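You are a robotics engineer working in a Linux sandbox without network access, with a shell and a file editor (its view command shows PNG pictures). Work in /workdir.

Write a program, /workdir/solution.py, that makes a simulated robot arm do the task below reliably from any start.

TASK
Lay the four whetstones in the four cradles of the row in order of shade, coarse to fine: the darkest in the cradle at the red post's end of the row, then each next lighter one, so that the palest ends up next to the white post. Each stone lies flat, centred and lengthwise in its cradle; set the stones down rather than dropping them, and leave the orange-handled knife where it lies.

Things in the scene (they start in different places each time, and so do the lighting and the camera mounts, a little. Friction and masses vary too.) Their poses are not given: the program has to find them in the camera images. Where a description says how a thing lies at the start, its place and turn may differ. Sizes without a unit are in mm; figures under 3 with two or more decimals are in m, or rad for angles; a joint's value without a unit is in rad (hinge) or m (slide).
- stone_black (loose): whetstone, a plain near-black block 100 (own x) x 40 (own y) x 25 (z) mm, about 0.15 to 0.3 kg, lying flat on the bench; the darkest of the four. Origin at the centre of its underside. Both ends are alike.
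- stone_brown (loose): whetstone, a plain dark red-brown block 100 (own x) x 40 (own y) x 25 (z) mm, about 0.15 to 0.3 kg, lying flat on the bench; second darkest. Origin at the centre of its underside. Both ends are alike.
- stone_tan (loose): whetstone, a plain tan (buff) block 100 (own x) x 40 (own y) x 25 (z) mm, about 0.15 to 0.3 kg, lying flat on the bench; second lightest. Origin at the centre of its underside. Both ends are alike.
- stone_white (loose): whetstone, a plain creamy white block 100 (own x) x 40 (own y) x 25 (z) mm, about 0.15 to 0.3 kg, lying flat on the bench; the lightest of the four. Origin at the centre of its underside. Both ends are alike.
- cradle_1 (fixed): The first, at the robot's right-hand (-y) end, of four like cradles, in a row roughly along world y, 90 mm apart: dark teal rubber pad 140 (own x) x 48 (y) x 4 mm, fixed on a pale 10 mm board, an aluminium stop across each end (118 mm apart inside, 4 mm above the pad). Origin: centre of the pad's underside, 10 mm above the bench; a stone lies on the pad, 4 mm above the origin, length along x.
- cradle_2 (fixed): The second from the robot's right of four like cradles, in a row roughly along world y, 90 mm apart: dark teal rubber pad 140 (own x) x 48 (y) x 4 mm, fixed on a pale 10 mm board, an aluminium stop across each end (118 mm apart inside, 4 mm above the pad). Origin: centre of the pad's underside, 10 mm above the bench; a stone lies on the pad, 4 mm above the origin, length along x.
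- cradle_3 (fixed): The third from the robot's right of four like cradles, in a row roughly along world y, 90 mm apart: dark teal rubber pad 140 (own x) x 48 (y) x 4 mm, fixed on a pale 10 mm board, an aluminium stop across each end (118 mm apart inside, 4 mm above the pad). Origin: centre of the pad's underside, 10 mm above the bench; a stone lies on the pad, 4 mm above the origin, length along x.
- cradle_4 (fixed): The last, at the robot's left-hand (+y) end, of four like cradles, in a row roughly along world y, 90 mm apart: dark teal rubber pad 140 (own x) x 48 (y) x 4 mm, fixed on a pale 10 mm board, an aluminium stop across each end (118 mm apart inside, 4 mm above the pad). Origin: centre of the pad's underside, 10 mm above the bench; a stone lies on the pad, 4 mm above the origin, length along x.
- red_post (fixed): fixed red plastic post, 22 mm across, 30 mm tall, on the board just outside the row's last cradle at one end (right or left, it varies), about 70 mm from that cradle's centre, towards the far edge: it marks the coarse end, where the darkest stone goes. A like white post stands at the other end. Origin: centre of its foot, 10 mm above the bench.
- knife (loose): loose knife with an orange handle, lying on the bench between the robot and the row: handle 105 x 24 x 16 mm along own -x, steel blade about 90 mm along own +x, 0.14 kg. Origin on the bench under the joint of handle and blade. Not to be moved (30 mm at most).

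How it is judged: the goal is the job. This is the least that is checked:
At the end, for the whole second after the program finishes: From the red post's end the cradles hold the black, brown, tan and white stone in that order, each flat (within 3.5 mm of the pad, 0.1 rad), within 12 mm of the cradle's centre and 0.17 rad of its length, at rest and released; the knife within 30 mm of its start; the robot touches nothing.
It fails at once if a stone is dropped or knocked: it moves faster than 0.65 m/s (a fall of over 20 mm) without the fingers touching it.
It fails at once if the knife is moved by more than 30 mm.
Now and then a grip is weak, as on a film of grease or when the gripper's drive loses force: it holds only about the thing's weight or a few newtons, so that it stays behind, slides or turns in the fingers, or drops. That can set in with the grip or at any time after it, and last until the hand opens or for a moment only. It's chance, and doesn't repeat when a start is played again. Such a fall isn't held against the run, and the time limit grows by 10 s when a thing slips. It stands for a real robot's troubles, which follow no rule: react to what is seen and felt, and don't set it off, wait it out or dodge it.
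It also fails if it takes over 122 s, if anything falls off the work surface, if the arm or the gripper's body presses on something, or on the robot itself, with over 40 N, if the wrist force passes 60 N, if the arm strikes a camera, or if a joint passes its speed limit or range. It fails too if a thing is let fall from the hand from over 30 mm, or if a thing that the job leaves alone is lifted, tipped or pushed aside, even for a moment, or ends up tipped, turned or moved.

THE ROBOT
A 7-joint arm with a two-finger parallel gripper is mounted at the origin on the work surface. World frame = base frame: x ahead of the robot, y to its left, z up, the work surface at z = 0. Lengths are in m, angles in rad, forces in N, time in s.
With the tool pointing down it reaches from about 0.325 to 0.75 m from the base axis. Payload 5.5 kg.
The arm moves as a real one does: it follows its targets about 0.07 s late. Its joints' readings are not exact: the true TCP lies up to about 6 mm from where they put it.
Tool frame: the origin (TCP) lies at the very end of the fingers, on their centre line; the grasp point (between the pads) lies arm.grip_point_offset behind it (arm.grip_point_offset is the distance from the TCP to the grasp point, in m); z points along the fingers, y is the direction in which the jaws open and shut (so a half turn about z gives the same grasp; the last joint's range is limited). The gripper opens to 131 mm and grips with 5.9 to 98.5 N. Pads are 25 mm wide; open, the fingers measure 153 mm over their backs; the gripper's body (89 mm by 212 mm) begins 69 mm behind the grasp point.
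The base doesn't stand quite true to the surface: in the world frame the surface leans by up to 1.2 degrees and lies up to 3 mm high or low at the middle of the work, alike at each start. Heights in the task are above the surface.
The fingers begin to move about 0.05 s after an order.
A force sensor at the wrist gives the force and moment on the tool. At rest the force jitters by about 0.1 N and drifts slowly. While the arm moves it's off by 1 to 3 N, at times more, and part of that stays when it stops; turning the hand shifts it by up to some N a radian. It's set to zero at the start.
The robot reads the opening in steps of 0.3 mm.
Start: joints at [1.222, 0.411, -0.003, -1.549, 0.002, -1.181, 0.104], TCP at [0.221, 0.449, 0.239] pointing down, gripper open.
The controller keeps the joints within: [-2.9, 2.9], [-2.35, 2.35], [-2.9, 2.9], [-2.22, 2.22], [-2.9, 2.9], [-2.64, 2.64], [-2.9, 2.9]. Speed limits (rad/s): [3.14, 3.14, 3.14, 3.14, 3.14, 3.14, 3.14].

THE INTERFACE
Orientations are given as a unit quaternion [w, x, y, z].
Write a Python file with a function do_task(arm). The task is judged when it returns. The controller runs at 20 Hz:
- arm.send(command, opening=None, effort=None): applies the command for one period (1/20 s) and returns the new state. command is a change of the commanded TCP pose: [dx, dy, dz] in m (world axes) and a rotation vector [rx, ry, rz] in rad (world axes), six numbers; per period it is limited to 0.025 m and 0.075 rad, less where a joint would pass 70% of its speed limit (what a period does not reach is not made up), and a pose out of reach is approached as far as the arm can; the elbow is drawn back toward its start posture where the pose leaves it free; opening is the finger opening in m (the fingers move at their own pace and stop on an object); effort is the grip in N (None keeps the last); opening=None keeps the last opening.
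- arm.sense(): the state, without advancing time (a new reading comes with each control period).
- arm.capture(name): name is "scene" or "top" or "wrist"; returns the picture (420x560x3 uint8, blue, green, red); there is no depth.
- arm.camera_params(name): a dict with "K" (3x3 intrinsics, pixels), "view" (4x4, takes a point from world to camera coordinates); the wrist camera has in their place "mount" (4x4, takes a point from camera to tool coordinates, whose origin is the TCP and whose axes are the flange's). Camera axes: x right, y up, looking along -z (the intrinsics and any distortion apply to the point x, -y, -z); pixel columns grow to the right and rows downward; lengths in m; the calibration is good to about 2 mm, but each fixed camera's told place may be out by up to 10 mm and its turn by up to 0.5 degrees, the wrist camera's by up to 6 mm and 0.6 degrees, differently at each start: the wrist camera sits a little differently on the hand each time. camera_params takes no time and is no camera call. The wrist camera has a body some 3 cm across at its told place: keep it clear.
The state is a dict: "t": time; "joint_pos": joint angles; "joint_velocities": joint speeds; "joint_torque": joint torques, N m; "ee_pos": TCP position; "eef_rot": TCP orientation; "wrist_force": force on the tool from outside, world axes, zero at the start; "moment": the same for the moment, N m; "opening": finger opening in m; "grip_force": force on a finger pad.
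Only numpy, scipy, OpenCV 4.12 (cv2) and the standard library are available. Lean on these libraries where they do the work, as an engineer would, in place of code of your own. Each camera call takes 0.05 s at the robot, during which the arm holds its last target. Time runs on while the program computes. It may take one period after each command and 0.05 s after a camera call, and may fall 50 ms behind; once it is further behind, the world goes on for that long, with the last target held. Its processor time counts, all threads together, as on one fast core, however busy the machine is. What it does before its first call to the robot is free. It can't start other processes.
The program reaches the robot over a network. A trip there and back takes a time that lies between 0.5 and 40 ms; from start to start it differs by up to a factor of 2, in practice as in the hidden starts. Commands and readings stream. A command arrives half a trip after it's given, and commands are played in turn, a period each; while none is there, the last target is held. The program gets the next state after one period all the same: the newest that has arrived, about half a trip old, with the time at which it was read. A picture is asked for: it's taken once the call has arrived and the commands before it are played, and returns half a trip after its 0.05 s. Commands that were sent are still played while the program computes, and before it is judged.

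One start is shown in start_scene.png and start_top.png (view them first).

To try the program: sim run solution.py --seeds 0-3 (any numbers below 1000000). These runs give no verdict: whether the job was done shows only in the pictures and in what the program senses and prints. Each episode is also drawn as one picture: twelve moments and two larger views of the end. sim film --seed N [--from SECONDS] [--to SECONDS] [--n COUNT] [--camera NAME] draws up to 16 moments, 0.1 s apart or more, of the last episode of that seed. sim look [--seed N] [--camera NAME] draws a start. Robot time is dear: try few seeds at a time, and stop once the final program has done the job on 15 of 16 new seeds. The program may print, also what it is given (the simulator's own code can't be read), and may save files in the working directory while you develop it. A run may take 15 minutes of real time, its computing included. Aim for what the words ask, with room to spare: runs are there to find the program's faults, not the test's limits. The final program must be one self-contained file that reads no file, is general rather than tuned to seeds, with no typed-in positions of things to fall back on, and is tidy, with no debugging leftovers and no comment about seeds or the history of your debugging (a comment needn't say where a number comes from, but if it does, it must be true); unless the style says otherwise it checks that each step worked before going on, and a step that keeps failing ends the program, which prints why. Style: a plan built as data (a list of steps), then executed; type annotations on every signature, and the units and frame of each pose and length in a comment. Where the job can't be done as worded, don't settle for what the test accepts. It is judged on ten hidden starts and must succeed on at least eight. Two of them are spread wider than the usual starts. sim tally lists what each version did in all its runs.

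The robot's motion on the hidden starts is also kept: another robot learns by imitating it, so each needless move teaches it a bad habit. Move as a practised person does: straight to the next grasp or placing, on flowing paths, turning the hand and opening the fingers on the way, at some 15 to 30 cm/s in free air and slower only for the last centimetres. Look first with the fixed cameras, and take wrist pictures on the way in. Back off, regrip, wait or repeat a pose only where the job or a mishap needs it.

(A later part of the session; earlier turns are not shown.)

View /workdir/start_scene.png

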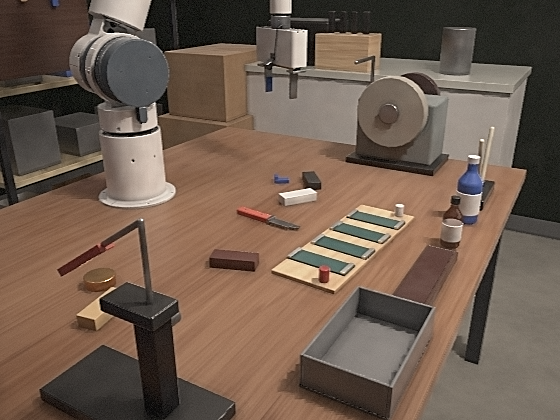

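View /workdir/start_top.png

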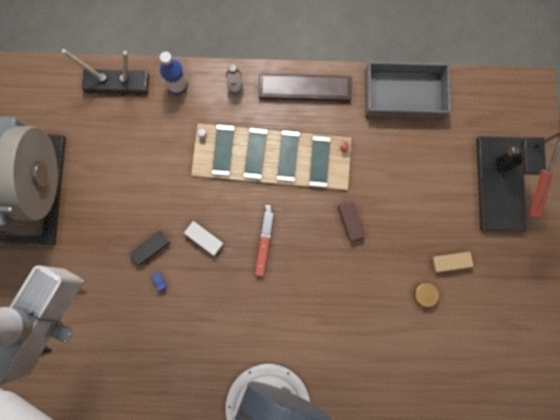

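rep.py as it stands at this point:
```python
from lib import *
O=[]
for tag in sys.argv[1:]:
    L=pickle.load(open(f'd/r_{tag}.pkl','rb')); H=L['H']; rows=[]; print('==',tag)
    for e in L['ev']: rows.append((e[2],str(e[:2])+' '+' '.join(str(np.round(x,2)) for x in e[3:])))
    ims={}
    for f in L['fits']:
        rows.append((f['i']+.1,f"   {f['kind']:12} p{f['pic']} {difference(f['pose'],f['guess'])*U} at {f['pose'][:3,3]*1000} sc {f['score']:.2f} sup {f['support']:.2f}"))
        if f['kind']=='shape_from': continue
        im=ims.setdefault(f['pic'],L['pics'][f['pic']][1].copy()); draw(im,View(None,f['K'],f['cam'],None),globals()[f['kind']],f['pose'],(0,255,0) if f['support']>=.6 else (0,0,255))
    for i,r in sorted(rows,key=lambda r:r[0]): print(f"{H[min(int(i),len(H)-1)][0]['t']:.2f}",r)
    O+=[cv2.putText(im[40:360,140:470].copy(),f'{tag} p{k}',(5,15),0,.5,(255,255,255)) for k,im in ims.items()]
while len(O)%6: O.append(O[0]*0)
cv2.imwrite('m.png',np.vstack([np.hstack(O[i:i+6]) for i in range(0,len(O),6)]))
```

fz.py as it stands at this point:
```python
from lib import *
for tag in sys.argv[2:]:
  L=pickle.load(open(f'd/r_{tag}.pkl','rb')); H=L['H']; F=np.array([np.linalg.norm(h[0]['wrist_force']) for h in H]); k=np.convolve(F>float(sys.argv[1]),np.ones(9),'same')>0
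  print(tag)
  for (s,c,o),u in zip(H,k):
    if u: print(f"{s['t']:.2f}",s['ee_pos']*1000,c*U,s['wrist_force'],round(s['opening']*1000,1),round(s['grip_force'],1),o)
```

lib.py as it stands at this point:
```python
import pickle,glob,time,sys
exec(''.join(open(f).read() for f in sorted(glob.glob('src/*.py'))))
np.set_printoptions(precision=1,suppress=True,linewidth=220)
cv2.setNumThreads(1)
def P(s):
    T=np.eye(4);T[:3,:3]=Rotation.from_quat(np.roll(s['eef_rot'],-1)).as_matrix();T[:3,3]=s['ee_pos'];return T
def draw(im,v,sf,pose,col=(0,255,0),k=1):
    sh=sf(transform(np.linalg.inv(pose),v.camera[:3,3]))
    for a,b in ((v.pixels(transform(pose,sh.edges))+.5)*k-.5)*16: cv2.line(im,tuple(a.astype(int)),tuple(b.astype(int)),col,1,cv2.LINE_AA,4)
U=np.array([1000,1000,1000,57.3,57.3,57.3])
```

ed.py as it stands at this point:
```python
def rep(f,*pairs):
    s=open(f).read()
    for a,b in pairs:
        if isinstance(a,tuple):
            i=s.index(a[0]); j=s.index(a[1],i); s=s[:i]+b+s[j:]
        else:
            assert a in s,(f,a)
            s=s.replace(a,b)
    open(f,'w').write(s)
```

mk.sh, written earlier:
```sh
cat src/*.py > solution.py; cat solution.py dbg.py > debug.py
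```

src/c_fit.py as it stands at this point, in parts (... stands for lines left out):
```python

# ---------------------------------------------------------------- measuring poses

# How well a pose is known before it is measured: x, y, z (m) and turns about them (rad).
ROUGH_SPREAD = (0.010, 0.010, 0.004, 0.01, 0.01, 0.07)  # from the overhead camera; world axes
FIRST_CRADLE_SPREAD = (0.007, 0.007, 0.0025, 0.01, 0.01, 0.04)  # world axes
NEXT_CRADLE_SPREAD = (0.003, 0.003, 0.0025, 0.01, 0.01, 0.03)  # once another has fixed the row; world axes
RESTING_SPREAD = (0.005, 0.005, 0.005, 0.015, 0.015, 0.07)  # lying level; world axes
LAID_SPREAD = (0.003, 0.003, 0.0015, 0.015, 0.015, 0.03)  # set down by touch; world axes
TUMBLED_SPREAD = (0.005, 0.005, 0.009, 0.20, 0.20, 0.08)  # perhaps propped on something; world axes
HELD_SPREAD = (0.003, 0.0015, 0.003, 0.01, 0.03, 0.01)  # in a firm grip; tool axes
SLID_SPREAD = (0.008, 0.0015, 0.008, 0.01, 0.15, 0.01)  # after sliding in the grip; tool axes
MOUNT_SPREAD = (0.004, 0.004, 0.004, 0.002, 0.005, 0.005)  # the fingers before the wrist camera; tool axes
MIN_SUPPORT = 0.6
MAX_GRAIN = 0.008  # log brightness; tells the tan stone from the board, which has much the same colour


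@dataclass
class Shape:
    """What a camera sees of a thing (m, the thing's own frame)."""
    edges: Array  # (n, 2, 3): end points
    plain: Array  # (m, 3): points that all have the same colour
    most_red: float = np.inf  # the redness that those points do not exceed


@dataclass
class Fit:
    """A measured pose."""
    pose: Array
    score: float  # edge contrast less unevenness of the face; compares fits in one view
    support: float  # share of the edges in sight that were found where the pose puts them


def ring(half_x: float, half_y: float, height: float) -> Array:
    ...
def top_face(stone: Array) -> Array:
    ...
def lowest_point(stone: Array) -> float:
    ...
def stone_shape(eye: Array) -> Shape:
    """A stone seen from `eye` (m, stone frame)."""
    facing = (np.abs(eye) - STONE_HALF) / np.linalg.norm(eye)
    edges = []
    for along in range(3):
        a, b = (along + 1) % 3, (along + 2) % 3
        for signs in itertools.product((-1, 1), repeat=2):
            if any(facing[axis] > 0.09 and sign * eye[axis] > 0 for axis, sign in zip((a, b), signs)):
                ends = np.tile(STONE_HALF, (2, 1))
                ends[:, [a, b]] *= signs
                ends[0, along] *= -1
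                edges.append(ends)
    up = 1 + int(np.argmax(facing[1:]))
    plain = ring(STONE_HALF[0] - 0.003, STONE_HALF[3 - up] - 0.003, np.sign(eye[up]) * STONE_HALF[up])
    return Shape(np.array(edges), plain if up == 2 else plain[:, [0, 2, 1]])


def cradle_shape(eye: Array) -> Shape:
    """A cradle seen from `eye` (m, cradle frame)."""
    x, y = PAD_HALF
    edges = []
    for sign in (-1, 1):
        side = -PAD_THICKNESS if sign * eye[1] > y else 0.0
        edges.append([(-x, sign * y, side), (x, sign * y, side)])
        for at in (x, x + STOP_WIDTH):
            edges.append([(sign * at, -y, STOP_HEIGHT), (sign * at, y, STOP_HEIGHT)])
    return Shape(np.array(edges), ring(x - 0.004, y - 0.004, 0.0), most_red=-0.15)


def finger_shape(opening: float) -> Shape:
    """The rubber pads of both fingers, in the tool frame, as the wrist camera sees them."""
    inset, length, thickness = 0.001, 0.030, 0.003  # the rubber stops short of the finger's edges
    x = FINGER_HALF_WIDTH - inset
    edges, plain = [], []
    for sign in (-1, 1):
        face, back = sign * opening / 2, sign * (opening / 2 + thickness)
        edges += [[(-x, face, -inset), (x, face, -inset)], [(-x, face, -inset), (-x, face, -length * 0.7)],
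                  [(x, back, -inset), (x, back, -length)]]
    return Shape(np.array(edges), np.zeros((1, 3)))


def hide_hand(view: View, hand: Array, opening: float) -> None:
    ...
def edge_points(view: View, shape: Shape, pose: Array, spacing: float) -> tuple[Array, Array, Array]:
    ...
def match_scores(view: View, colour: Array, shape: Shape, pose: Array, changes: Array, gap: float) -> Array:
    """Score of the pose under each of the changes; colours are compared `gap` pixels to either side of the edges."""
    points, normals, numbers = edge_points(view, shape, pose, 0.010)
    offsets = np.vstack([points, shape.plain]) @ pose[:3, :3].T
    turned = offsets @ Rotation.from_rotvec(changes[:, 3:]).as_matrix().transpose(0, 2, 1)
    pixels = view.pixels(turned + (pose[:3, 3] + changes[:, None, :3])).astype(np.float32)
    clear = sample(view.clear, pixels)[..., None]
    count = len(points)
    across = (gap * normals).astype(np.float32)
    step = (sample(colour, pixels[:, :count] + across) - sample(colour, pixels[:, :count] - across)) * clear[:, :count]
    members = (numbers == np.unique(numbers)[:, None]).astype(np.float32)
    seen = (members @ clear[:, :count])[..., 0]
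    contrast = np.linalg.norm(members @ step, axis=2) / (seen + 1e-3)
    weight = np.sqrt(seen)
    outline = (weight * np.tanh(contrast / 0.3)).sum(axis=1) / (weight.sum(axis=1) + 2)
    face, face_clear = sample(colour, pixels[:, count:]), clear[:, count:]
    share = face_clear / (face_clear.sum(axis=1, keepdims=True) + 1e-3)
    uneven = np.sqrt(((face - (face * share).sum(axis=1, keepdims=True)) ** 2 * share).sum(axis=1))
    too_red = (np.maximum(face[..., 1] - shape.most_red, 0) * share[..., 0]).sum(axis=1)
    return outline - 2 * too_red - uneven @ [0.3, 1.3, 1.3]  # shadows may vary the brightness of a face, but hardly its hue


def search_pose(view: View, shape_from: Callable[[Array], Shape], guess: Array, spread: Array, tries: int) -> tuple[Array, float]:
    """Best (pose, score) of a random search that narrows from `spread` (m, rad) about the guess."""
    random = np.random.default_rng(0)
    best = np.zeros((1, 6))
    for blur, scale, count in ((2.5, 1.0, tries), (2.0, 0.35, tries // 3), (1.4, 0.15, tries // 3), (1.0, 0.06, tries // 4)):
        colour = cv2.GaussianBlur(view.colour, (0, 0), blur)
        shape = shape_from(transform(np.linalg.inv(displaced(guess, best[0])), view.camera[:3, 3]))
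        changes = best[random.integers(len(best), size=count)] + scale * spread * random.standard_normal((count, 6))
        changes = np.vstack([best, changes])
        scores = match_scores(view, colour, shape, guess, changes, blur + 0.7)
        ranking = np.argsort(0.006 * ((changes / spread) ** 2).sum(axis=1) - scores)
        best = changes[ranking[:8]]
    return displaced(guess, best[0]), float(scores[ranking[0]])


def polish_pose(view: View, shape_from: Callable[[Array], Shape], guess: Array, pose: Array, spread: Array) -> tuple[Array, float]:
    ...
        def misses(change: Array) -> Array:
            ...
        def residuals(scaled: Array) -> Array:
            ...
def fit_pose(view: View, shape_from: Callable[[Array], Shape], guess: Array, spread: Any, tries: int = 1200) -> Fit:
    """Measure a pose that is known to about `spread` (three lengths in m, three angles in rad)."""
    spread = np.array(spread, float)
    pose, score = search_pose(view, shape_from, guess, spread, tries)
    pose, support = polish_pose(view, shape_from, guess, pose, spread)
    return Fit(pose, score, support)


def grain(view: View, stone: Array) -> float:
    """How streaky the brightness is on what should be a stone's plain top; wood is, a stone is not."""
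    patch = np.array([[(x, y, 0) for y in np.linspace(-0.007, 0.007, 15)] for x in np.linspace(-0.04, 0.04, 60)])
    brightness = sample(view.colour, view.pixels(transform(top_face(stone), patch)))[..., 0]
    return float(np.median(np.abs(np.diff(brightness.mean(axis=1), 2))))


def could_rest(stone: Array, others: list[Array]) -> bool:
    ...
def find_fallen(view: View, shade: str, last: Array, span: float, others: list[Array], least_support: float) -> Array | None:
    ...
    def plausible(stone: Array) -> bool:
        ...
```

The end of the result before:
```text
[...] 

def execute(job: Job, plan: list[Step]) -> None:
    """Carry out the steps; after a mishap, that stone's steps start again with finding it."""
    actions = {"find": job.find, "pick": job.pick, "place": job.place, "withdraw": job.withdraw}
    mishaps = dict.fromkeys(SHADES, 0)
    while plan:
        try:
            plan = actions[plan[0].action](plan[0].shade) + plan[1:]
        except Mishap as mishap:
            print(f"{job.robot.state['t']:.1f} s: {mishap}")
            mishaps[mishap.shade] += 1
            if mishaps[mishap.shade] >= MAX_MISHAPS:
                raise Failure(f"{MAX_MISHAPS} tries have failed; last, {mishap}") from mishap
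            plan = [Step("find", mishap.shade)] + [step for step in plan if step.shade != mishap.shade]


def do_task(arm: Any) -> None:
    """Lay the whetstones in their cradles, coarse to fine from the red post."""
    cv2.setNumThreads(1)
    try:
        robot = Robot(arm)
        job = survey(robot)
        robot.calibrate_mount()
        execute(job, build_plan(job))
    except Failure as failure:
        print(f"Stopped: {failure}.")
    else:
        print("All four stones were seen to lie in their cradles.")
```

```bash
cd /workdir; sim film --seed 7 --from 52.5 --to 60.5 --n 16 --camera wrist; python3 rep.py 4481877 | sed -n '/54\..*find/,$p' | tail -12
```

```bash
cd /workdir; cp $(ls -t pics/part_* | head -1) m2.png
```

View /workdir/m2.png

```text
picture: /workdir/pics/part_1_7.png
55.71    stone_shape  p18 [ 2.2  0.1 11.6  9.   3.1 -5.2] at [654.1 -80.   24.1] sc 0.72 sup 0.93
55.71    stone_shape  p18 [  1.4   4.   12.2 -28.8   0.4  -4.4] at [653.3 -76.2  24.7] sc 0.69 sup 0.92
55.71    stone_shape  p18 [ 1.6  4.  12.8 -2.5 17.1 -5.3] at [653.5 -76.1  25.3] sc 0.72 sup 0.93
55.71    stone_shape  p18 [ 1.2  3.5 11.4 -0.4 -9.4 -5.3] at [653.1 -76.7  23.9] sc 0.70 sup 1.00
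55.71    stone_shape  p18 [-0.3  1.4 -0.1  0.   0.   2.4] at [654.  -27.7  30. ] sc 0.66 sup 0.89
56.48    stone_shape  p19 [-0.4  0.1 -0.3 -0.   0.1  0.3] at [654.1 -75.4  28.2] sc 0.69 sup 0.88
59.08 ('place', 'tan') 
59.94    stone_shape  p20 [-0.1  0.2  2.2 -0.2  0.7  0.3] at [-0.7  0.2 -1.2] sc 0.55 sup 0.92
59.99    cradle_shape p20 [ 2.4  1.6  1.7 -0.   0.   1.1] at [ 651.7 -118.2   15.7] sc 0.64 sup 0.96
61.19 ('rel', 'tan') [ 0.2 -1.  -1.6 -0.1 -0.   0. ] 0.1 0.0
61.19 ('withdraw', '') 
61.70    stone_shape  p21 [-0.1 -0.3 -1.  -0.3 -0.  -0.2] at [ 651.7 -119.6   25.7] sc 0.67 sup 0.89
```

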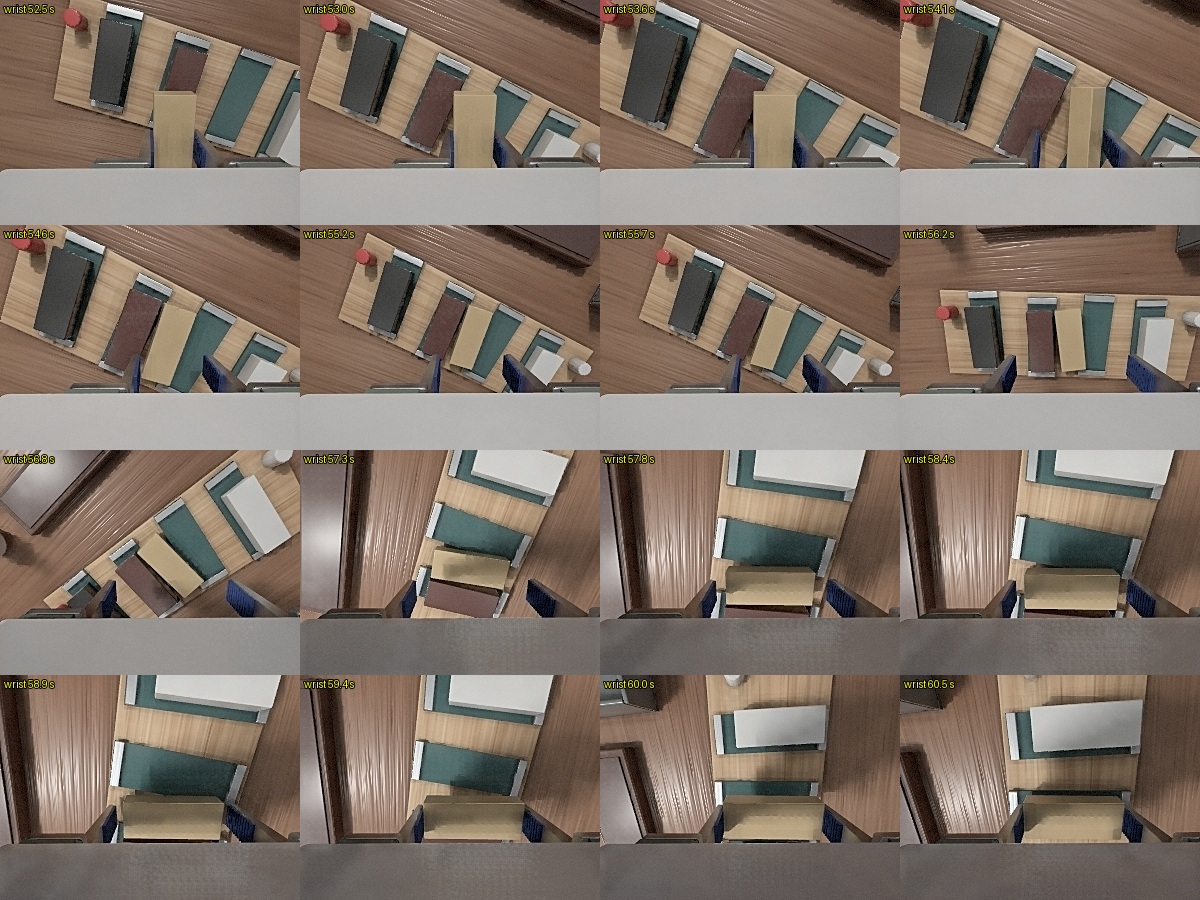

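```bash
cd /workdir; python3 rep.py 4481877 | awk '{k=$3; n[k]++; if ($2 !~ /shape/ || n[k]<3) print}' | head -40; python3 fz.py 7 4481877 | awk '$1>10 && $1<17'; python3 -c "
from lib import *
L=pickle.load(open('d/r_4481877.pkl','rb')); I=[p[1] for p in L['pics'][3:15]]
cv2.imwrite('m.png',np.vstack([np.hstack(I[i:i+4]) for i in (0,4,8)])[::,::])"
```

View /workdir/m.png

```text
== 4481877
0.43 ('pick', 'white') 
0.43    shape_from   p1 [-1.  -0.9 -2.  -0.   0.   0.1] at [-1.  -0.9 -2. ] sc 0.81 sup 0.87
2.40    stone_shape  p2 [-3.7  4.6 -2.4 -0.1  0.  -0. ] at [404.9 276.3  10.2] sc 0.79 sup 1.00
8.30 ('find', 'white') 
9.67 ('pick', 'white') 
9.67    stone_shape  p3 [ 2.6  2.3 10.4  0.1  0.5 -2. ] at [ 661.8 -205.7   36.9] sc 0.78 sup 0.98
9.67    stone_shape  p3 [-5.9 -3.4  4.6  0.2  0.4 -2. ] at [ 662.2 -205.5   38.6] sc 0.78 sup 0.96
10.18    stone_shape  p4 [-0.9 -0.6 -0.2  0.2  0.1  0.3] at [ 660.9 -205.9   37.3] sc 0.78 sup 0.92
12.13 ('place', 'white') 
12.79    stone_shape  p5 [-2.3 -0.7  3.5  0.1 -0.1 -0. ] at [-3.4 -0.7 -0. ] sc 0.62 sup 0.96
12.84    cradle_shape p5 [-8.4  0.3  0.1 -0.  -0.  -0. ] at [ 631.9 -207.    14.1] sc 0.69 sup 0.67
13.79 ('rel', 'white') [ 1.3 -1.4  6.3 -0.1 -0.1 -0.1] 0.04 0.0
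13.79 ('pick', 'brown') 
14.31    stone_shape  p6 [-0.1 -0.6 -2.5  0.1  0.2  0.7] at [ 633.1 -209.    30.4] sc 0.76 sup 1.00
15.47    stone_shape  p7 [0.8 7.1 2.7 0.2 0.1 0.4] at [ 479.8 -355.3   15.1] sc 0.37 sup 0.73
22.12 ('find', 'brown') 
23.51 ('pick', 'brown') 
23.51    stone_shape  p8 [ 2.3  3.1 12.  -0.1  0.  -0.1] at [557.5 -20.   24.5] sc 0.47 sup 0.75
23.51    stone_shape  p8 [ 1.7  1.   2.3  0.3 -0.1 -0.8] at [557.5 -19.2  28.8] sc 0.47 sup 0.82
24.18    stone_shape  p9 [ 1.7 -0.2  0.9 -0.   0.  -1.2] at [559.1 -23.   14.6] sc 0.66 sup 0.95
26.12 ('place', 'brown') 
27.39    stone_shape  p10 [ 1.1  0.2 -3.9 -0.1  0.7  0.1] at [ 3.3  0.2 -5. ] sc 0.56 sup 0.91
27.44    cradle_shape p10 [ 9.   1.9  0.6  0.  -0.   0.6] at [653.  -28.2  14.6] sc 0.64 sup 0.98
28.44 ('rel', 'brown') [ 0.3 -1.6  4.5  0.1  0.1 -0. ] 0.04 0.17
28.44 ('pick', 'black') 
28.96    stone_shape  p11 [ 1.   0.7 -1.4  0.1  0.   0.7] at [654.3 -29.2  30.2] sc 0.61 sup 0.98
30.62    stone_shape  p12 [-1.2 -7.   2.1 -0.2 -0.2 -1.2] at [487.  -91.6  14.6] sc 0.77 sup 0.90
36.58 ('find', 'black') 
39.15 ('pick', 'black') 
39.15    stone_shape  p13 [ 0.3 -0.5  0.6 -0.2  0.4 -5.2] at [479.5 -91.   20.6] sc 0.61 sup 0.86
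39.15    stone_shape  p13 [ -3.2  -2.1 -11.1   0.1   0.4   4.4] at [480.  -90.5  22.9] sc 0.60 sup 0.85
39.96    stone_shape  p14 [ 1.4  0.7  0.1 -0.1 -0.1  0.4] at [481.  -90.3  20.7] sc 0.66 sup 0.78
42.56 ('place', 'black') 
46.08    stone_shape  p15 [ 5.1  0.1  0.9 -0.2  0.3  0.1] at [8.9 0.1 9.8] sc 0.58 sup 0.87
46.12    cradle_shape p15 [ 3.7 -1.1 -0.9 -0.3  0.2  0.7] at [667.2  61.8  13.1] sc 0.68 sup 0.98
47.33 ('rel', 'black') [-2.3  1.3  1.1 -0.4 -0.3 -0.1] 0.1 0.79
47.33 ('pick', 'tan') 
47.84    stone_shape  p16 [-0.1 -0.8 -2.4 -0.1  0.6  0.8] at [664.8  62.2  24.3] sc 0.54 sup 0.85
50.31    stone_shape  p17 [ 2.1  0.2 -0.4 -0.2  0.   1.4] at [473.4 153.4  12.1] sc 0.69 sup 0.96
16.17 [ 481.  -356.1   15.7] [-0.  -0.  -1.8 -0.   0.   0. ] [-1.4  0.1  0.6] 60.1 0.0 0.06
16.22 [ 481.  -356.2   13.3] [0.  0.  0.4 0.  0.  0. ] [-0.4 -0.7 -0.9] 60.1 0.0 0.0
16.27 [ 480.6 -355.9   11.7] [0.  0.  0.4 0.  0.  0. ] [-0.1  0.  -1.5] 57.2 0.0 0.0
16.32 [ 480.4 -355.7   11.5] [0.  0.  0.4 0.  0.  0. ] [-0.7 -0.2 -0.2] 49.0 0.0 0.0
16.37 [ 480.4 -355.9   11.4] [0. 0. 0. 0. 0. 0.] [ 1.4  2.  17.7] 39.9 35.0 0.0
16.42 [ 480.4 -356.    11.4] [0. 0. 2. 0. 0. 0.] [-0.1  1.9 13.3] 39.9 35.0 None
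16.47 [ 480.4 -356.    11.4] [ 0.   0.   3.8  0.   0.  -0. ] [-0.4  0.5  7.4] 39.9 35.0 None
16.52 [ 480.  -355.5   11.8] [ 0.   0.   5.8  0.   0.  -0. ] [ 0.5 -0.8 -2.8] 39.9 34.9 None
16.57 [ 478.6 -354.2   14.9] [-0.   0.   7.8  0.   0.  -0. ] [-0.4  0.5 -3.7] 39.9 34.9 None
16.62 [ 478.2 -353.9   21.7] [0.  0.  9.2 0.  0.  0. ] [ 0.9 -0.4 -4.3] 39.9 34.9 None
16.67 [ 477.4 -353.7   30.7] [0.3 1.1 7.8 0.  0.  0.3] [ 0.5  0.7 -1.3] 39.9 34.9 None
```

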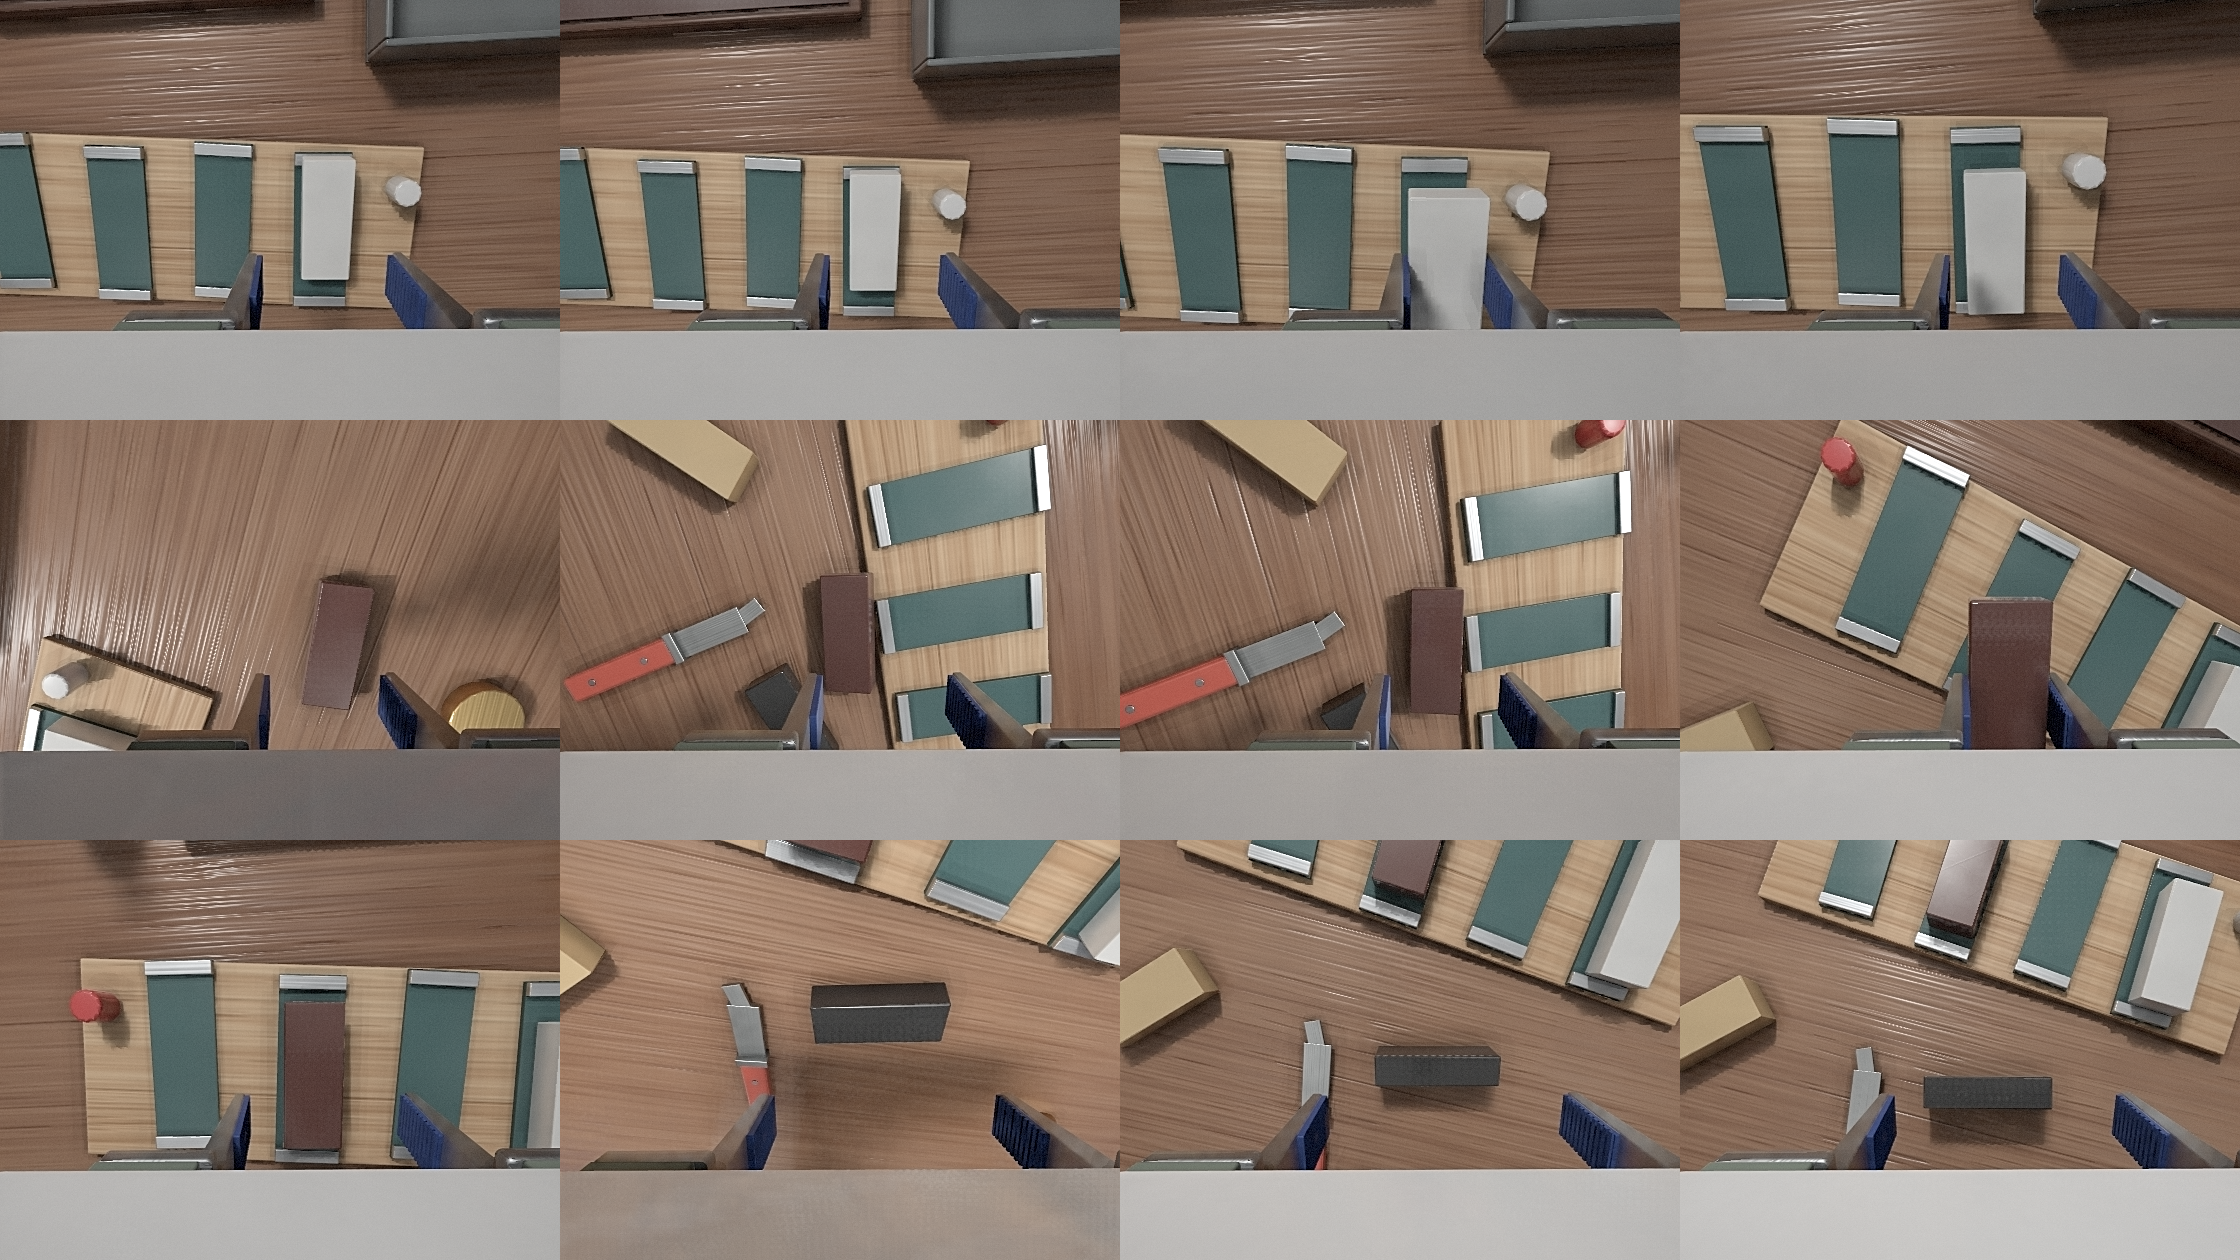

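```bash
cd /workdir; python3 - <<'E'
from ed import rep
rep('src/c_fit.py',
(("    plain: Array","\n\n@dataclass\nclass Fit"),'''    plain: Array = field(default_factory=NO_POINTS.copy)  # (m, 3): points that all have the same colour
    tints: list[tuple[Array, float, float]] = field(default_factory=list)  # points, and their least and most redness
'''),
("MIN_SUPPORT = 0.6\n","MIN_SUPPORT = 0.6\nNO_POINTS = np.zeros((0, 3))\n"),
("    return Shape(np.array(edges), ring(x - 0.004, y - 0.004, 0.0), most_red=-0.15)",'''    across = np.linspace(-0.8, 0.8, 7) * y
    pad_ends = np.array([(sign * (x - 0.003), at, 0.0) for sign in (-1, 1) for at in across])
    stops = np.array([(sign * (x + STOP_WIDTH / 2), at, STOP_HEIGHT) for sign in (-1, 1) for at in across])
    return Shape(np.array(edges), tints=[(ring(x - 0.01, y - 0.003, 0.0), -np.inf, -0.1), (pad_ends, -np.inf, -0.15), (stops, -0.1, 0.12)])'''),
("edges, plain = [], []","edges = []"),("Shape(np.array(edges), np.zeros((1, 3)))","Shape(np.array(edges))"),
(("    points, normals, numbers = edge_points(view, shape, pose, 0.010)","\n\ndef search_pose"),'''    turns = (Rotation.from_rotvec(changes[:, 3:]).as_matrix() @ pose[:3, :3]).transpose(0, 2, 1)

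    def project(points: Array) -> tuple[Array, Array]:
        """Pixels of the thing's points under each change, and how far each is in sight (0 to 1)."""
        pixels = view.pixels(points @ turns + (pose[:3, 3] + changes[:, None, :3])).astype(np.float32)
        return pixels, sample(view.clear, pixels)[..., None]

    points, normals, numbers = edge_points(view, shape, pose, 0.010)
    pixels, clear = project(points)
    across = (gap * normals).astype(np.float32)
    step = (sample(colour, pixels + across) - sample(colour, pixels - across)) * clear
    members = (numbers == np.unique(numbers)[:, None]).astype(np.float32)
    seen = (members @ clear)[..., 0]
    contrast = np.linalg.norm(members @ step, axis=2) / (seen + 1e-3)
    weight = np.sqrt(seen)
    scores = (weight * np.tanh(contrast / 0.3)).sum(axis=1) / (weight.sum(axis=1) + 2)
    if len(shape.plain):
        pixels, clear = project(shape.plain)
        face, share = sample(colour, pixels), clear / (clear.sum(axis=1, keepdims=True) + 1e-3)
        uneven = np.sqrt(((face - (face * share).sum(axis=1, keepdims=True)) ** 2 * share).sum(axis=1))
        scores -= uneven @ [0.3, 1.3, 1.3]  # shadows may vary the brightness of a face, but hardly its hue
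    for marks, least, most in shape.tints:
        pixels, clear = project(marks)
        redness = sample(colour, pixels)[..., 1:2]
        scores -= 1.5 * (np.abs(redness - np.clip(redness, least, most)) * clear).sum(axis=(1, 2)) / (clear.sum(axis=(1, 2)) + 1)
    return scores
'''),
("def grain(",'''def hide_stone(view: View, stone: Array) -> None:
    """Mark what a stone with this pose hides."""
    view.hide(transform(stone, box_corners(-STONE_HALF - 0.001, STONE_HALF + 0.001)))


def grain('''),
("FIRST_CRADLE_SPREAD = (0.007, 0.007, 0.0025, 0.01, 0.01, 0.04)  # world axes\nNEXT_CRADLE_SPREAD = (0.003, 0.003, 0.0025, 0.01, 0.01, 0.03)  # once another has fixed the row; world axes\n","CRADLE_SPREAD = (0.006, 0.006, 0.0025, 0.01, 0.01, 0.035)  # world axes\n"),
)
E
cat > t14.py <<'E'
from lib import *
rng=np.random.default_rng(1); E={'place':[],'check':[]}
for fn in sorted(glob.glob('d/r_*')):
    L=pickle.load(open(fn,'rb')); tag=fn[4:-4]
    if 'cradles' not in L: continue
    for e in L['ev']:
        if e[0]!='rel': continue
        C=L['cradles'][e[1]].copy()
        if (tag,e[1])==('4481877','white'): C[0,3]+=.010
        if (tag,e[1])==('4194894','brown'): C[0,3]-=.010
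        a=[f for f in L['fits'] if f['i']<=e[2] and f['kind']=='cradle_shape'][-1]; b=[f for f in L['fits'] if f['i']>e[2]][0]
        for k,f in (('place',a),('check',b)):
            v=make_view(L['pics'][f['pic']][1],f['K'],f['cam']); v.clear=f['clear'].astype(np.float32)
            if k=='check': hide_stone(v,fit_pose(v,stone_shape,f['guess'],LAID_SPREAD).pose)
            r=[]
            for d in ((.009,.004),(-.009,-.005),(0,0)):
                t=time.time();F=fit_pose(v,cradle_shape,displaced(C,np.r_[d,0,0,0,.01]),CRADLE_SPREAD);t=time.time()-t; err=transform(np.linalg.inv(C),F.pose[:3,3])*1000; r.append((err,round(F.support,2))); E[k].append((np.hypot(*err[:2]),F.support))
            if any(np.hypot(*x[0][:2])>3.5 or x[1]<.6 for x in r): print(tag,e[1],k,f['pic'],*r)
for k in E:
    a=np.array(E[k]); print(k,len(a),np.percentile(a[:,0],[50,90,99]),'bad accepted',((a[:,0]>5)&(a[:,1]>=.6)).sum(),'rejected',(a[:,1]<.6).sum(),t)
E
python3 t14.py
```

```text
3946364 brown place 3 (array([ 0.2,  4.6, -0.4]), 0.6) (array([-0.1, -5.4,  0.4]), 0.4) (array([-0., -0., -0.]), 0.67)
3946368 black check 10 (array([-0.8,  1. , -0.2]), 0.8) (array([-0.9, -2.5,  0. ]), 0.36) (array([-0.8,  1.1, -0. ]), 0.73)
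4103596 black check 12 (array([-1. ,  4.9, -0.7]), 0.24) (array([-1.2, -3.1, -0.5]), 0.49) (array([-1.1, -0.4, -0.7]), 0.91)
4103598 tan check 10 (array([-1.4, -3.1,  0.4]), 1.0) (array([-1.5, -3.6, -0. ]), 1.0) (array([-1.5, -3.4,  0.2]), 1.0)
4194894 white check 6 (array([8.3, 4.9, 0.5]), 0.24) (array([-1.9, -5.8,  0.1]), 0.13) (array([-1.9, -0. ,  0.1]), 0.07)
4194894 brown place 20 (array([-0.1,  4.2,  0.2]), 0.64) (array([-0.1, -5.2, -0.2]), 0.72) (array([-0.1, -0. ,  0. ]), 0.67)
4194894 brown check 21 (array([0.6, 0.8, 0.2]), 0.73) (array([ 0.6, -2. , -0.3]), 0.59) (array([ 0.6,  0.4, -0. ]), 0.8)
4366831 white check 6 (array([8.2, 4.9, 0.2]), 0.2) (array([-2.1, -3.5, -0.5]), 0.19) (array([-1.8,  0.8,  0. ]), 0.13)
place 183 [0.1 0.6 4.7] bad accepted 1 rejected 1 0.02501654624938965
check 183 [1.1 2.6 6.7] bad accepted 0 rejected 10 0.02501654624938965
```

```bash
cd /workdir; wc -l src/*; cat src/a_base.py src/c_fit.py
```

```bash
cd /workdir; cat src/e_run.py
```

```bash
cd /workdir; cat src/b_survey.py src/d_plan.py; cat ed.py dbg.py odd.py mk.sh
```

```text
  101 src/a_base.py
  177 src/b_survey.py
  261 src/c_fit.py
  249 src/d_plan.py
  486 src/e_run.py
 1274 total
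"""Lay four whetstones in a row of cradles, darkest at the red post, palest at the white one.

Conventions: lengths in m, angles in rad, forces in N, times in s. A pose is a 4x4 matrix
that takes points from a thing's own frame to the world (robot base) frame, unless its
comment names another frame. A stone's frame is at its centre, x along its length and z
along its thickness; a cradle's is at the centre of the pad's top face, x along its length.
"""
from __future__ import annotations

import itertools
from dataclasses import dataclass, field
from typing import Any, Callable

import cv2
import numpy as np
from scipy.optimize import least_squares, linear_sum_assignment
from scipy.spatial.transform import Rotation, Slerp

Array = np.ndarray
UP = np.array([0.0, 0.0, 1.0])

# The things (m, own frames).
SHADES = ("black", "brown", "tan", "white")  # coarse to fine
STONE_HALF = np.array([0.050, 0.020, 0.0125])
PAD_HALF = np.array([0.059, 0.024])  # the part of a pad that shows between its stops
PAD_THICKNESS = 0.004
STOP_HEIGHT = 0.004  # above the pad
STOP_WIDTH = 0.010
PAD_LEVEL = 0.014  # top of a pad above the bench
POST_DISTANCE = 0.070  # from the centre of the last cradle
CRADLE_PITCH = 0.090
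BOARD_EDGE = 0.078  # from the centres of the cradles

# The robot (m; points in the tool frame).
PERIOD = 0.05  # s
REACH = (0.33, 0.75)  # from the base axis, tool pointing down
MAX_OPENING = 0.131
FINGER_HALF_WIDTH = 0.0125
FINGER_THICKNESS = 0.011
BODY_HALF = np.array([0.0445, 0.106])
BODY_START = 0.080  # from the TCP back to the gripper's body
BODY_RIM = np.array([0.029, 0.0, -0.10])  # the edge of the body that bounds the wrist camera's view


class Failure(Exception):
    """A step did not work; the message says why."""


# ---------------------------------------------------------------- geometry

def make_pose(position: Any = (0, 0, 0), turn: Any = (0, 0, 0)) -> Array:
    """Pose from a position (m) and a rotation vector (rad), both in the parent frame."""
    pose = np.eye(4)
    pose[:3, :3] = cv2.Rodrigues(np.array(turn, float))[0]
    pose[:3, 3] = position
    return pose


def transform(pose: Array, points: Array) -> Array:
    """Points (..., 3; m) taken from the pose's own frame to its parent frame."""
    return points @ pose[:3, :3].T + pose[:3, 3]


def displaced(pose: Array, change: Array) -> Array:
    """The pose shifted (m) and turned about its origin (rad) by six numbers, parent axes."""
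    result = make_pose(pose[:3, 3] + change[:3], change[3:])
    result[:3, :3] = result[:3, :3] @ pose[:3, :3]
    return result


def difference(to: Array, start: Array) -> Array:
    """The six numbers (m, rad; parent axes) that displace `start` onto `to`."""
    turn = Rotation.from_matrix(to[:3, :3] @ start[:3, :3].T).as_rotvec()
    return np.r_[to[:3, 3] - start[:3, 3], turn]


def size_of(change: Array) -> float:
    """How far (m) a displacement of six numbers moves points about 0.15 m from the origin."""
    return float(np.linalg.norm(change[:3]) + 0.15 * np.linalg.norm(change[3:]))


def heading(pose: Array) -> float:
    """Angle (rad) of the pose's x axis about the parent's z axis."""
    return float(np.arctan2(pose[1, 0], pose[0, 0]))


def wrap(angle: float) -> float:
    """The angle (rad) brought into [-pi, pi)."""
    return (angle + np.pi) % (2 * np.pi) - np.pi


def smoothstep(share: Any) -> Any:
    """Rises smoothly from 0 to 1 as the share goes from 0 to 1."""
    share = np.clip(share, 0.0, 1.0)
    return share * share * (3 - 2 * share)


def box_corners(low: Any, high: Any) -> Array:
    """The eight corners (m) of the axis-aligned box between two opposite corners."""
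    return np.array(list(itertools.product(*zip(low, high))))


# ---------------------------------------------------------------- measuring poses

# How well a pose is known before it is measured: x, y, z (m) and turns about them (rad).
ROUGH_SPREAD = (0.010, 0.010, 0.004, 0.01, 0.01, 0.07)  # from the overhead camera; world axes
CRADLE_SPREAD = (0.006, 0.006, 0.0025, 0.01, 0.01, 0.035)  # world axes
RESTING_SPREAD = (0.005, 0.005, 0.005, 0.015, 0.015, 0.07)  # lying level; world axes
LAID_SPREAD = (0.003, 0.003, 0.0015, 0.015, 0.015, 0.03)  # set down by touch; world axes
TUMBLED_SPREAD = (0.005, 0.005, 0.009, 0.20, 0.20, 0.08)  # perhaps propped on something; world axes
HELD_SPREAD = (0.003, 0.0015, 0.003, 0.01, 0.03, 0.01)  # in a firm grip; tool axes
SLID_SPREAD = (0.008, 0.0015, 0.008, 0.01, 0.15, 0.01)  # after sliding in the grip; tool axes
MOUNT_SPREAD = (0.004, 0.004, 0.004, 0.002, 0.005, 0.005)  # the fingers before the wrist camera; tool axes
MIN_SUPPORT = 0.6
NO_POINTS = np.zeros((0, 3))
MAX_GRAIN = 0.008  # log brightness; tells the tan stone from the board, which has much the same colour


@dataclass
class Shape:
    """What a camera sees of a thing (m, the thing's own frame)."""
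    edges: Array  # (n, 2, 3): end points
    plain: Array = field(default_factory=NO_POINTS.copy)  # (m, 3): points that all have the same colour
    tints: list[tuple[Array, float, float]] = field(default_factory=list)  # points, and their least and most redness


@dataclass
class Fit:
    """A measured pose."""
    pose: Array
    score: float  # edge contrast less unevenness of the face; compares fits in one view
    support: float  # share of the edges in sight that were found where the pose puts them


def ring(half_x: float, half_y: float, height: float) -> Array:
    """Points (m) along the border of a level oblong."""
    return np.array([(x * half_x, y * half_y, height) for x in np.linspace(-1, 1, 7) for y in (-1, 0, 1)
                     if y or abs(x) == 1])


def top_face(stone: Array) -> Array:
    """Level pose at the middle of a stone's uppermost long face."""
    up = 1 + int(np.argmax(np.abs(stone[2, 1:3])))
    return make_pose(stone[:3, 3] + np.sign(stone[2, up]) * STONE_HALF[up] * stone[:3, up], (0, 0, heading(stone)))


def lowest_point(stone: Array) -> float:
    """World height (m) of a stone's lowest corner."""
    return float(stone[2, 3] - np.abs(stone[2, :3]) @ STONE_HALF)


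def stone_shape(eye: Array) -> Shape:
    """A stone seen from `eye` (m, stone frame)."""
    facing = (np.abs(eye) - STONE_HALF) / np.linalg.norm(eye)
    edges = []
    for along in range(3):
        a, b = (along + 1) % 3, (along + 2) % 3
        for signs in itertools.product((-1, 1), repeat=2):
            if any(facing[axis] > 0.09 and sign * eye[axis] > 0 for axis, sign in zip((a, b), signs)):
                ends = np.tile(STONE_HALF, (2, 1))
                ends[:, [a, b]] *= signs
                ends[0, along] *= -1
                edges.append(ends)
    up = 1 + int(np.argmax(facing[1:]))
    plain = ring(STONE_HALF[0] - 0.003, STONE_HALF[3 - up] - 0.003, np.sign(eye[up]) * STONE_HALF[up])
    return Shape(np.array(edges), plain if up == 2 else plain[:, [0, 2, 1]])


def cradle_shape(eye: Array) -> Shape:
    """A cradle seen from `eye` (m, cradle frame)."""
    x, y = PAD_HALF
    edges = []
    for sign in (-1, 1):
        side = -PAD_THICKNESS if sign * eye[1] > y else 0.0
        edges.append([(-x, sign * y, side), (x, sign * y, side)])
        for at in (x, x + STOP_WIDTH):
            edges.append([(sign * at, -y, STOP_HEIGHT), (sign * at, y, STOP_HEIGHT)])
    across = np.linspace(-0.8, 0.8, 7) * y
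    pad_ends = np.array([(sign * (x - 0.003), at, 0.0) for sign in (-1, 1) for at in across])
    stops = np.array([(sign * (x + STOP_WIDTH / 2), at, STOP_HEIGHT) for sign in (-1, 1) for at in across])
    return Shape(np.array(edges), tints=[(ring(x - 0.01, y - 0.003, 0.0), -np.inf, -0.1), (pad_ends, -np.inf, -0.15), (stops, -0.1, 0.12)])


def finger_shape(opening: float) -> Shape:
    """The rubber pads of both fingers, in the tool frame, as the wrist camera sees them."""
    inset, length, thickness = 0.001, 0.030, 0.003  # the rubber stops short of the finger's edges
    x = FINGER_HALF_WIDTH - inset
    edges = []
    for sign in (-1, 1):
        face, back = sign * opening / 2, sign * (opening / 2 + thickness)
        edges += [[(-x, face, -inset), (x, face, -inset)], [(-x, face, -inset), (-x, face, -length * 0.7)],
                  [(x, back, -inset), (x, back, -length)]]
    return Shape(np.array(edges))


def hide_hand(view: View, hand: Array, opening: float) -> None:
    """Mark what the gripper, at this TCP pose and opening (m), hides from the wrist camera."""
    margin = 0.0012  # m
    view.hide(transform(hand, box_corners((-0.05, -0.12, -0.12), BODY_RIM + [margin, 0.12, 0])))
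    for sign in (-1, 1):
        face, x = sign * (opening / 2 - margin), FINGER_HALF_WIDTH + margin
        back = sign * (opening / 2 + FINGER_THICKNESS + margin)
        view.hide(transform(hand, box_corners((-x, face, -BODY_START), (x, back, margin))))
        view.hide(transform(hand, box_corners((0, back, -0.12), (0.022, back + sign * 0.04, -BODY_START))))


def edge_points(view: View, shape: Shape, pose: Array, spacing: float) -> tuple[Array, Array, Array]:
    """Points about `spacing` (m) apart on the edges (own frame), their normals in the picture and their edge numbers."""
    points, normals, numbers = [], [], []
    for number, (ends, (a, b)) in enumerate(zip(shape.edges, view.pixels(transform(pose, shape.edges)))):
        length = np.linalg.norm(b - a)
        if length > 12:
            count = max(2, round(np.linalg.norm(ends[1] - ends[0]) / spacing))
            points += list(ends[0] + np.outer((np.arange(count) + 0.5) / count, ends[1] - ends[0]))
            normals += [np.array([a[1] - b[1], b[0] - a[0]]) / length] * count
            numbers += [number] * count
    return np.array(points), np.array(normals), np.array(numbers)


def match_scores(view: View, colour: Array, shape: Shape, pose: Array, changes: Array, gap: float) -> Array:
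    """Score of the pose under each of the changes; colours are compared `gap` pixels to either side of the edges."""
    turns = (Rotation.from_rotvec(changes[:, 3:]).as_matrix() @ pose[:3, :3]).transpose(0, 2, 1)

    def project(points: Array) -> tuple[Array, Array]:
        """Pixels of the thing's points under each change, and how far each is in sight (0 to 1)."""
        pixels = view.pixels(points @ turns + (pose[:3, 3] + changes[:, None, :3])).astype(np.float32)
        return pixels, sample(view.clear, pixels)[..., None]

    points, normals, numbers = edge_points(view, shape, pose, 0.010)
    pixels, clear = project(points)
    across = (gap * normals).astype(np.float32)
    step = (sample(colour, pixels + across) - sample(colour, pixels - across)) * clear
    members = (numbers == np.unique(numbers)[:, None]).astype(np.float32)
    seen = (members @ clear)[..., 0]
    contrast = np.linalg.norm(members @ step, axis=2) / (seen + 1e-3)
    weight = np.sqrt(seen)
    scores = (weight * np.tanh(contrast / 0.3)).sum(axis=1) / (weight.sum(axis=1) + 2)
    if len(shape.plain):
        pixels, clear = project(shape.plain)
        face, share = sample(colour, pixels), clear / (clear.sum(axis=1, keepdims=True) + 1e-3)
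        uneven = np.sqrt(((face - (face * share).sum(axis=1, keepdims=True)) ** 2 * share).sum(axis=1))
        scores -= uneven @ [0.3, 1.3, 1.3]  # shadows may vary the brightness of a face, but hardly its hue
    for marks, least, most in shape.tints:
        pixels, clear = project(marks)
        redness = sample(colour, pixels)[..., 1:2]
        scores -= 1.5 * (np.abs(redness - np.clip(redness, least, most)) * clear).sum(axis=(1, 2)) / (clear.sum(axis=(1, 2)) + 1)
    return scores


def search_pose(view: View, shape_from: Callable[[Array], Shape], guess: Array, spread: Array, tries: int) -> tuple[Array, float]:
    """Best (pose, score) of a random search that narrows from `spread` (m, rad) about the guess."""
    random = np.random.default_rng(0)
    best = np.zeros((1, 6))
    for blur, scale, count in ((2.5, 1.0, tries), (2.0, 0.35, tries // 3), (1.4, 0.15, tries // 3), (1.0, 0.06, tries // 4)):
        colour = cv2.GaussianBlur(view.colour, (0, 0), blur)
        shape = shape_from(transform(np.linalg.inv(displaced(guess, best[0])), view.camera[:3, 3]))
        changes = best[random.integers(len(best), size=count)] + scale * spread * random.standard_normal((count, 6))
        changes = np.vstack([best, changes])
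        scores = match_scores(view, colour, shape, guess, changes, blur + 0.7)
        ranking = np.argsort(0.006 * ((changes / spread) ** 2).sum(axis=1) - scores)
        best = changes[ranking[:8]]
    return displaced(guess, best[0]), float(scores[ranking[0]])


def polish_pose(view: View, shape_from: Callable[[Array], Shape], guess: Array, pose: Array, spread: Array) -> tuple[Array, float]:
    """(pose, support) after pulling the edges onto the nearest colour steps, to a fraction of a pixel."""
    support = 0.0
    for reach in (4, 3, 2):
        shape = shape_from(transform(np.linalg.inv(pose), view.camera[:3, 3]))
        points, normals, _ = edge_points(view, shape, pose, 0.005)
        pixels = view.pixels(transform(pose, points))
        offsets = np.arange(-reach - 1.5, reach + 1.6, 0.5)
        lines = pixels[:, None] + offsets[:, None] * normals[:, None]
        along = (normals[:, ::-1] * [1, -1])[:, None]
        profile = np.mean([sample(view.colour, lines + shift * along) for shift in (-2, -1, 0, 1, 2)], axis=0)
        step = np.linalg.norm(profile[:, 4:] - profile[:, :-4], axis=2)
        offsets = offsets[2:-2]
        peak = 1 + np.argmax((step * np.exp(-0.5 * (offsets / reach) ** 2))[:, 1:-1], axis=1)
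        left, top, right = (step[np.arange(len(peak)), peak + side] for side in (-1, 0, 1))
        found = offsets[peak] + 0.25 * np.clip((right - left) / np.maximum(2 * top - left - right, 1e-6), -2, 2)
        in_sight = sample(view.clear, lines[:, 3:-3]).min(axis=1) > 0.5
        weight = in_sight * np.clip((top - 0.04) / 0.12, 0, 1)
        targets = (pixels * normals).sum(axis=1) + found

        def misses(change: Array) -> Array:
            """Distance (pixels) of each edge point from its colour step."""
            return (view.pixels(transform(displaced(guess, change), points)) * normals).sum(axis=1) - targets

        def residuals(scaled: Array) -> Array:
            """Robustly weighted misses, and the distance from the guess in spreads."""
            miss = misses(scaled * spread)
            return np.r_[0.5 * weight * np.sign(miss) * np.sqrt(np.log1p((miss / 0.7) ** 2)), scaled]

        change = least_squares(residuals, difference(pose, guess) / spread, method="lm", xtol=1e-3, ftol=1e-3).x * spread
        pose = displaced(guess, change)
        support = float((weight * (np.abs(misses(change)) < 1.2)).sum() / max(in_sight.sum(), 15))
    return pose, support


def fit_pose(view: View, shape_from: Callable[[Array], Shape], guess: Array, spread: Any, tries: int = 1200) -> Fit:
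    """Measure a pose that is known to about `spread` (three lengths in m, three angles in rad)."""
    spread = np.array(spread, float)
    pose, score = search_pose(view, shape_from, guess, spread, tries)
    pose, support = polish_pose(view, shape_from, guess, pose, spread)
    return Fit(pose, score, support)


def hide_stone(view: View, stone: Array) -> None:
    """Mark what a stone with this pose hides."""
    view.hide(transform(stone, box_corners(-STONE_HALF - 0.001, STONE_HALF + 0.001)))


def grain(view: View, stone: Array) -> float:
    """How streaky the brightness is on what should be a stone's plain top; wood is, a stone is not."""
    patch = np.array([[(x, y, 0) for y in np.linspace(-0.007, 0.007, 15)] for x in np.linspace(-0.04, 0.04, 60)])
    brightness = sample(view.colour, view.pixels(transform(top_face(stone), patch)))[..., 0]
    return float(np.median(np.abs(np.diff(brightness.mean(axis=1), 2))))


def could_rest(stone: Array, others: list[Array]) -> bool:
    """Whether the bench, the row or one of the other stones could be carrying a stone with this pose."""
    on_another = any(np.all(np.abs(transform(np.linalg.inv(other), stone[:3, 3])[:2]) < STONE_HALF[:2] + 0.005) for other in others)
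    return -0.012 < lowest_point(stone) < PAD_LEVEL + 0.009 + 2 * STONE_HALF[2] * on_another


def find_fallen(view: View, shade: str, last: Array, span: float, others: list[Array], least_support: float) -> Array | None:
    """Pose of a stone lying any way within `span` (m) of its last known pose, given the other stones' poses."""
    rank = SHADES.index(shade)

    def plausible(stone: Array) -> bool:
        """Whether this could be the stone, rather than something else."""
        apart = all(np.linalg.norm(stone[:3, 3] - other[:3, 3]) > 0.022 for other in others)
        wooden = shade == "tan" and grain(view, stone) > MAX_GRAIN
        return (apart and not wooden and np.linalg.norm(stone[:2, 3] - last[:2, 3]) < span and could_rest(stone, others)
                and shade_misfit(view, top_face(stone))[rank] < MAX_SHADE_MISFIT)

    ranked = []
    for roll, half_width, half_height in ((0.0, STONE_HALF[1], STONE_HALF[2]), (np.pi / 2, STONE_HALF[2], STONE_HALF[1])):
        for floor in (0.0, PAD_LEVEL, PAD_LEVEL + 2 * STONE_HALF[2]):
            chart = Chart(make_pose((*last[:2, 3], floor + 2 * half_height)), 0.003, int(2 * (span + 0.06) / 0.003))
            for score, face in find_oblongs(view, chart, np.array([STONE_HALF[0], half_width]))[:8]:
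                guess = face @ make_pose((0, 0, -half_height), (roll, 0, 0))
                if floor > PAD_LEVEL and not could_rest(guess, others):  # then it may lean on something
                    guess[2, 3] -= STONE_HALF[2] + 0.005
                if plausible(guess):
                    ranked.append((shade_misfit(view, face)[rank] - 3 * np.log(score), guess))
    guesses = [guess for _, guess in sorted(ranked, key=lambda item: item[0])[:5]]
    trials = [(guess, RESTING_SPREAD) for guess in guesses]
    if plausible(last):
        trials.append((last, LAID_SPREAD))
    for guess in guesses[:3]:
        tips = [(0, 0), (-0.5, 0), (0.5, 0), (0, -0.25), (0, 0.25)]  # rad about its length and across it
        axes = make_pose(turn=heading(guess) * UP)[:3, :2]
        trials += [(displaced(guess, np.r_[0, 0, 0, axes @ tip]), TUMBLED_SPREAD) for tip in tips]
    fits = []
    for guess, spread in trials:
        fit = fit_pose(view, stone_shape, guess, spread, 900)
        if fit.support >= least_support and plausible(fit.pose):
            misfit = shade_misfit(view, top_face(fit.pose))[rank]
            fits.append((fit.score + 0.5 * fit.support - 0.05 * misfit - 0.09 * (spread is TUMBLED_SPREAD), fit.pose))
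    return max(fits, key=lambda item: item[0])[1] if fits else None
```

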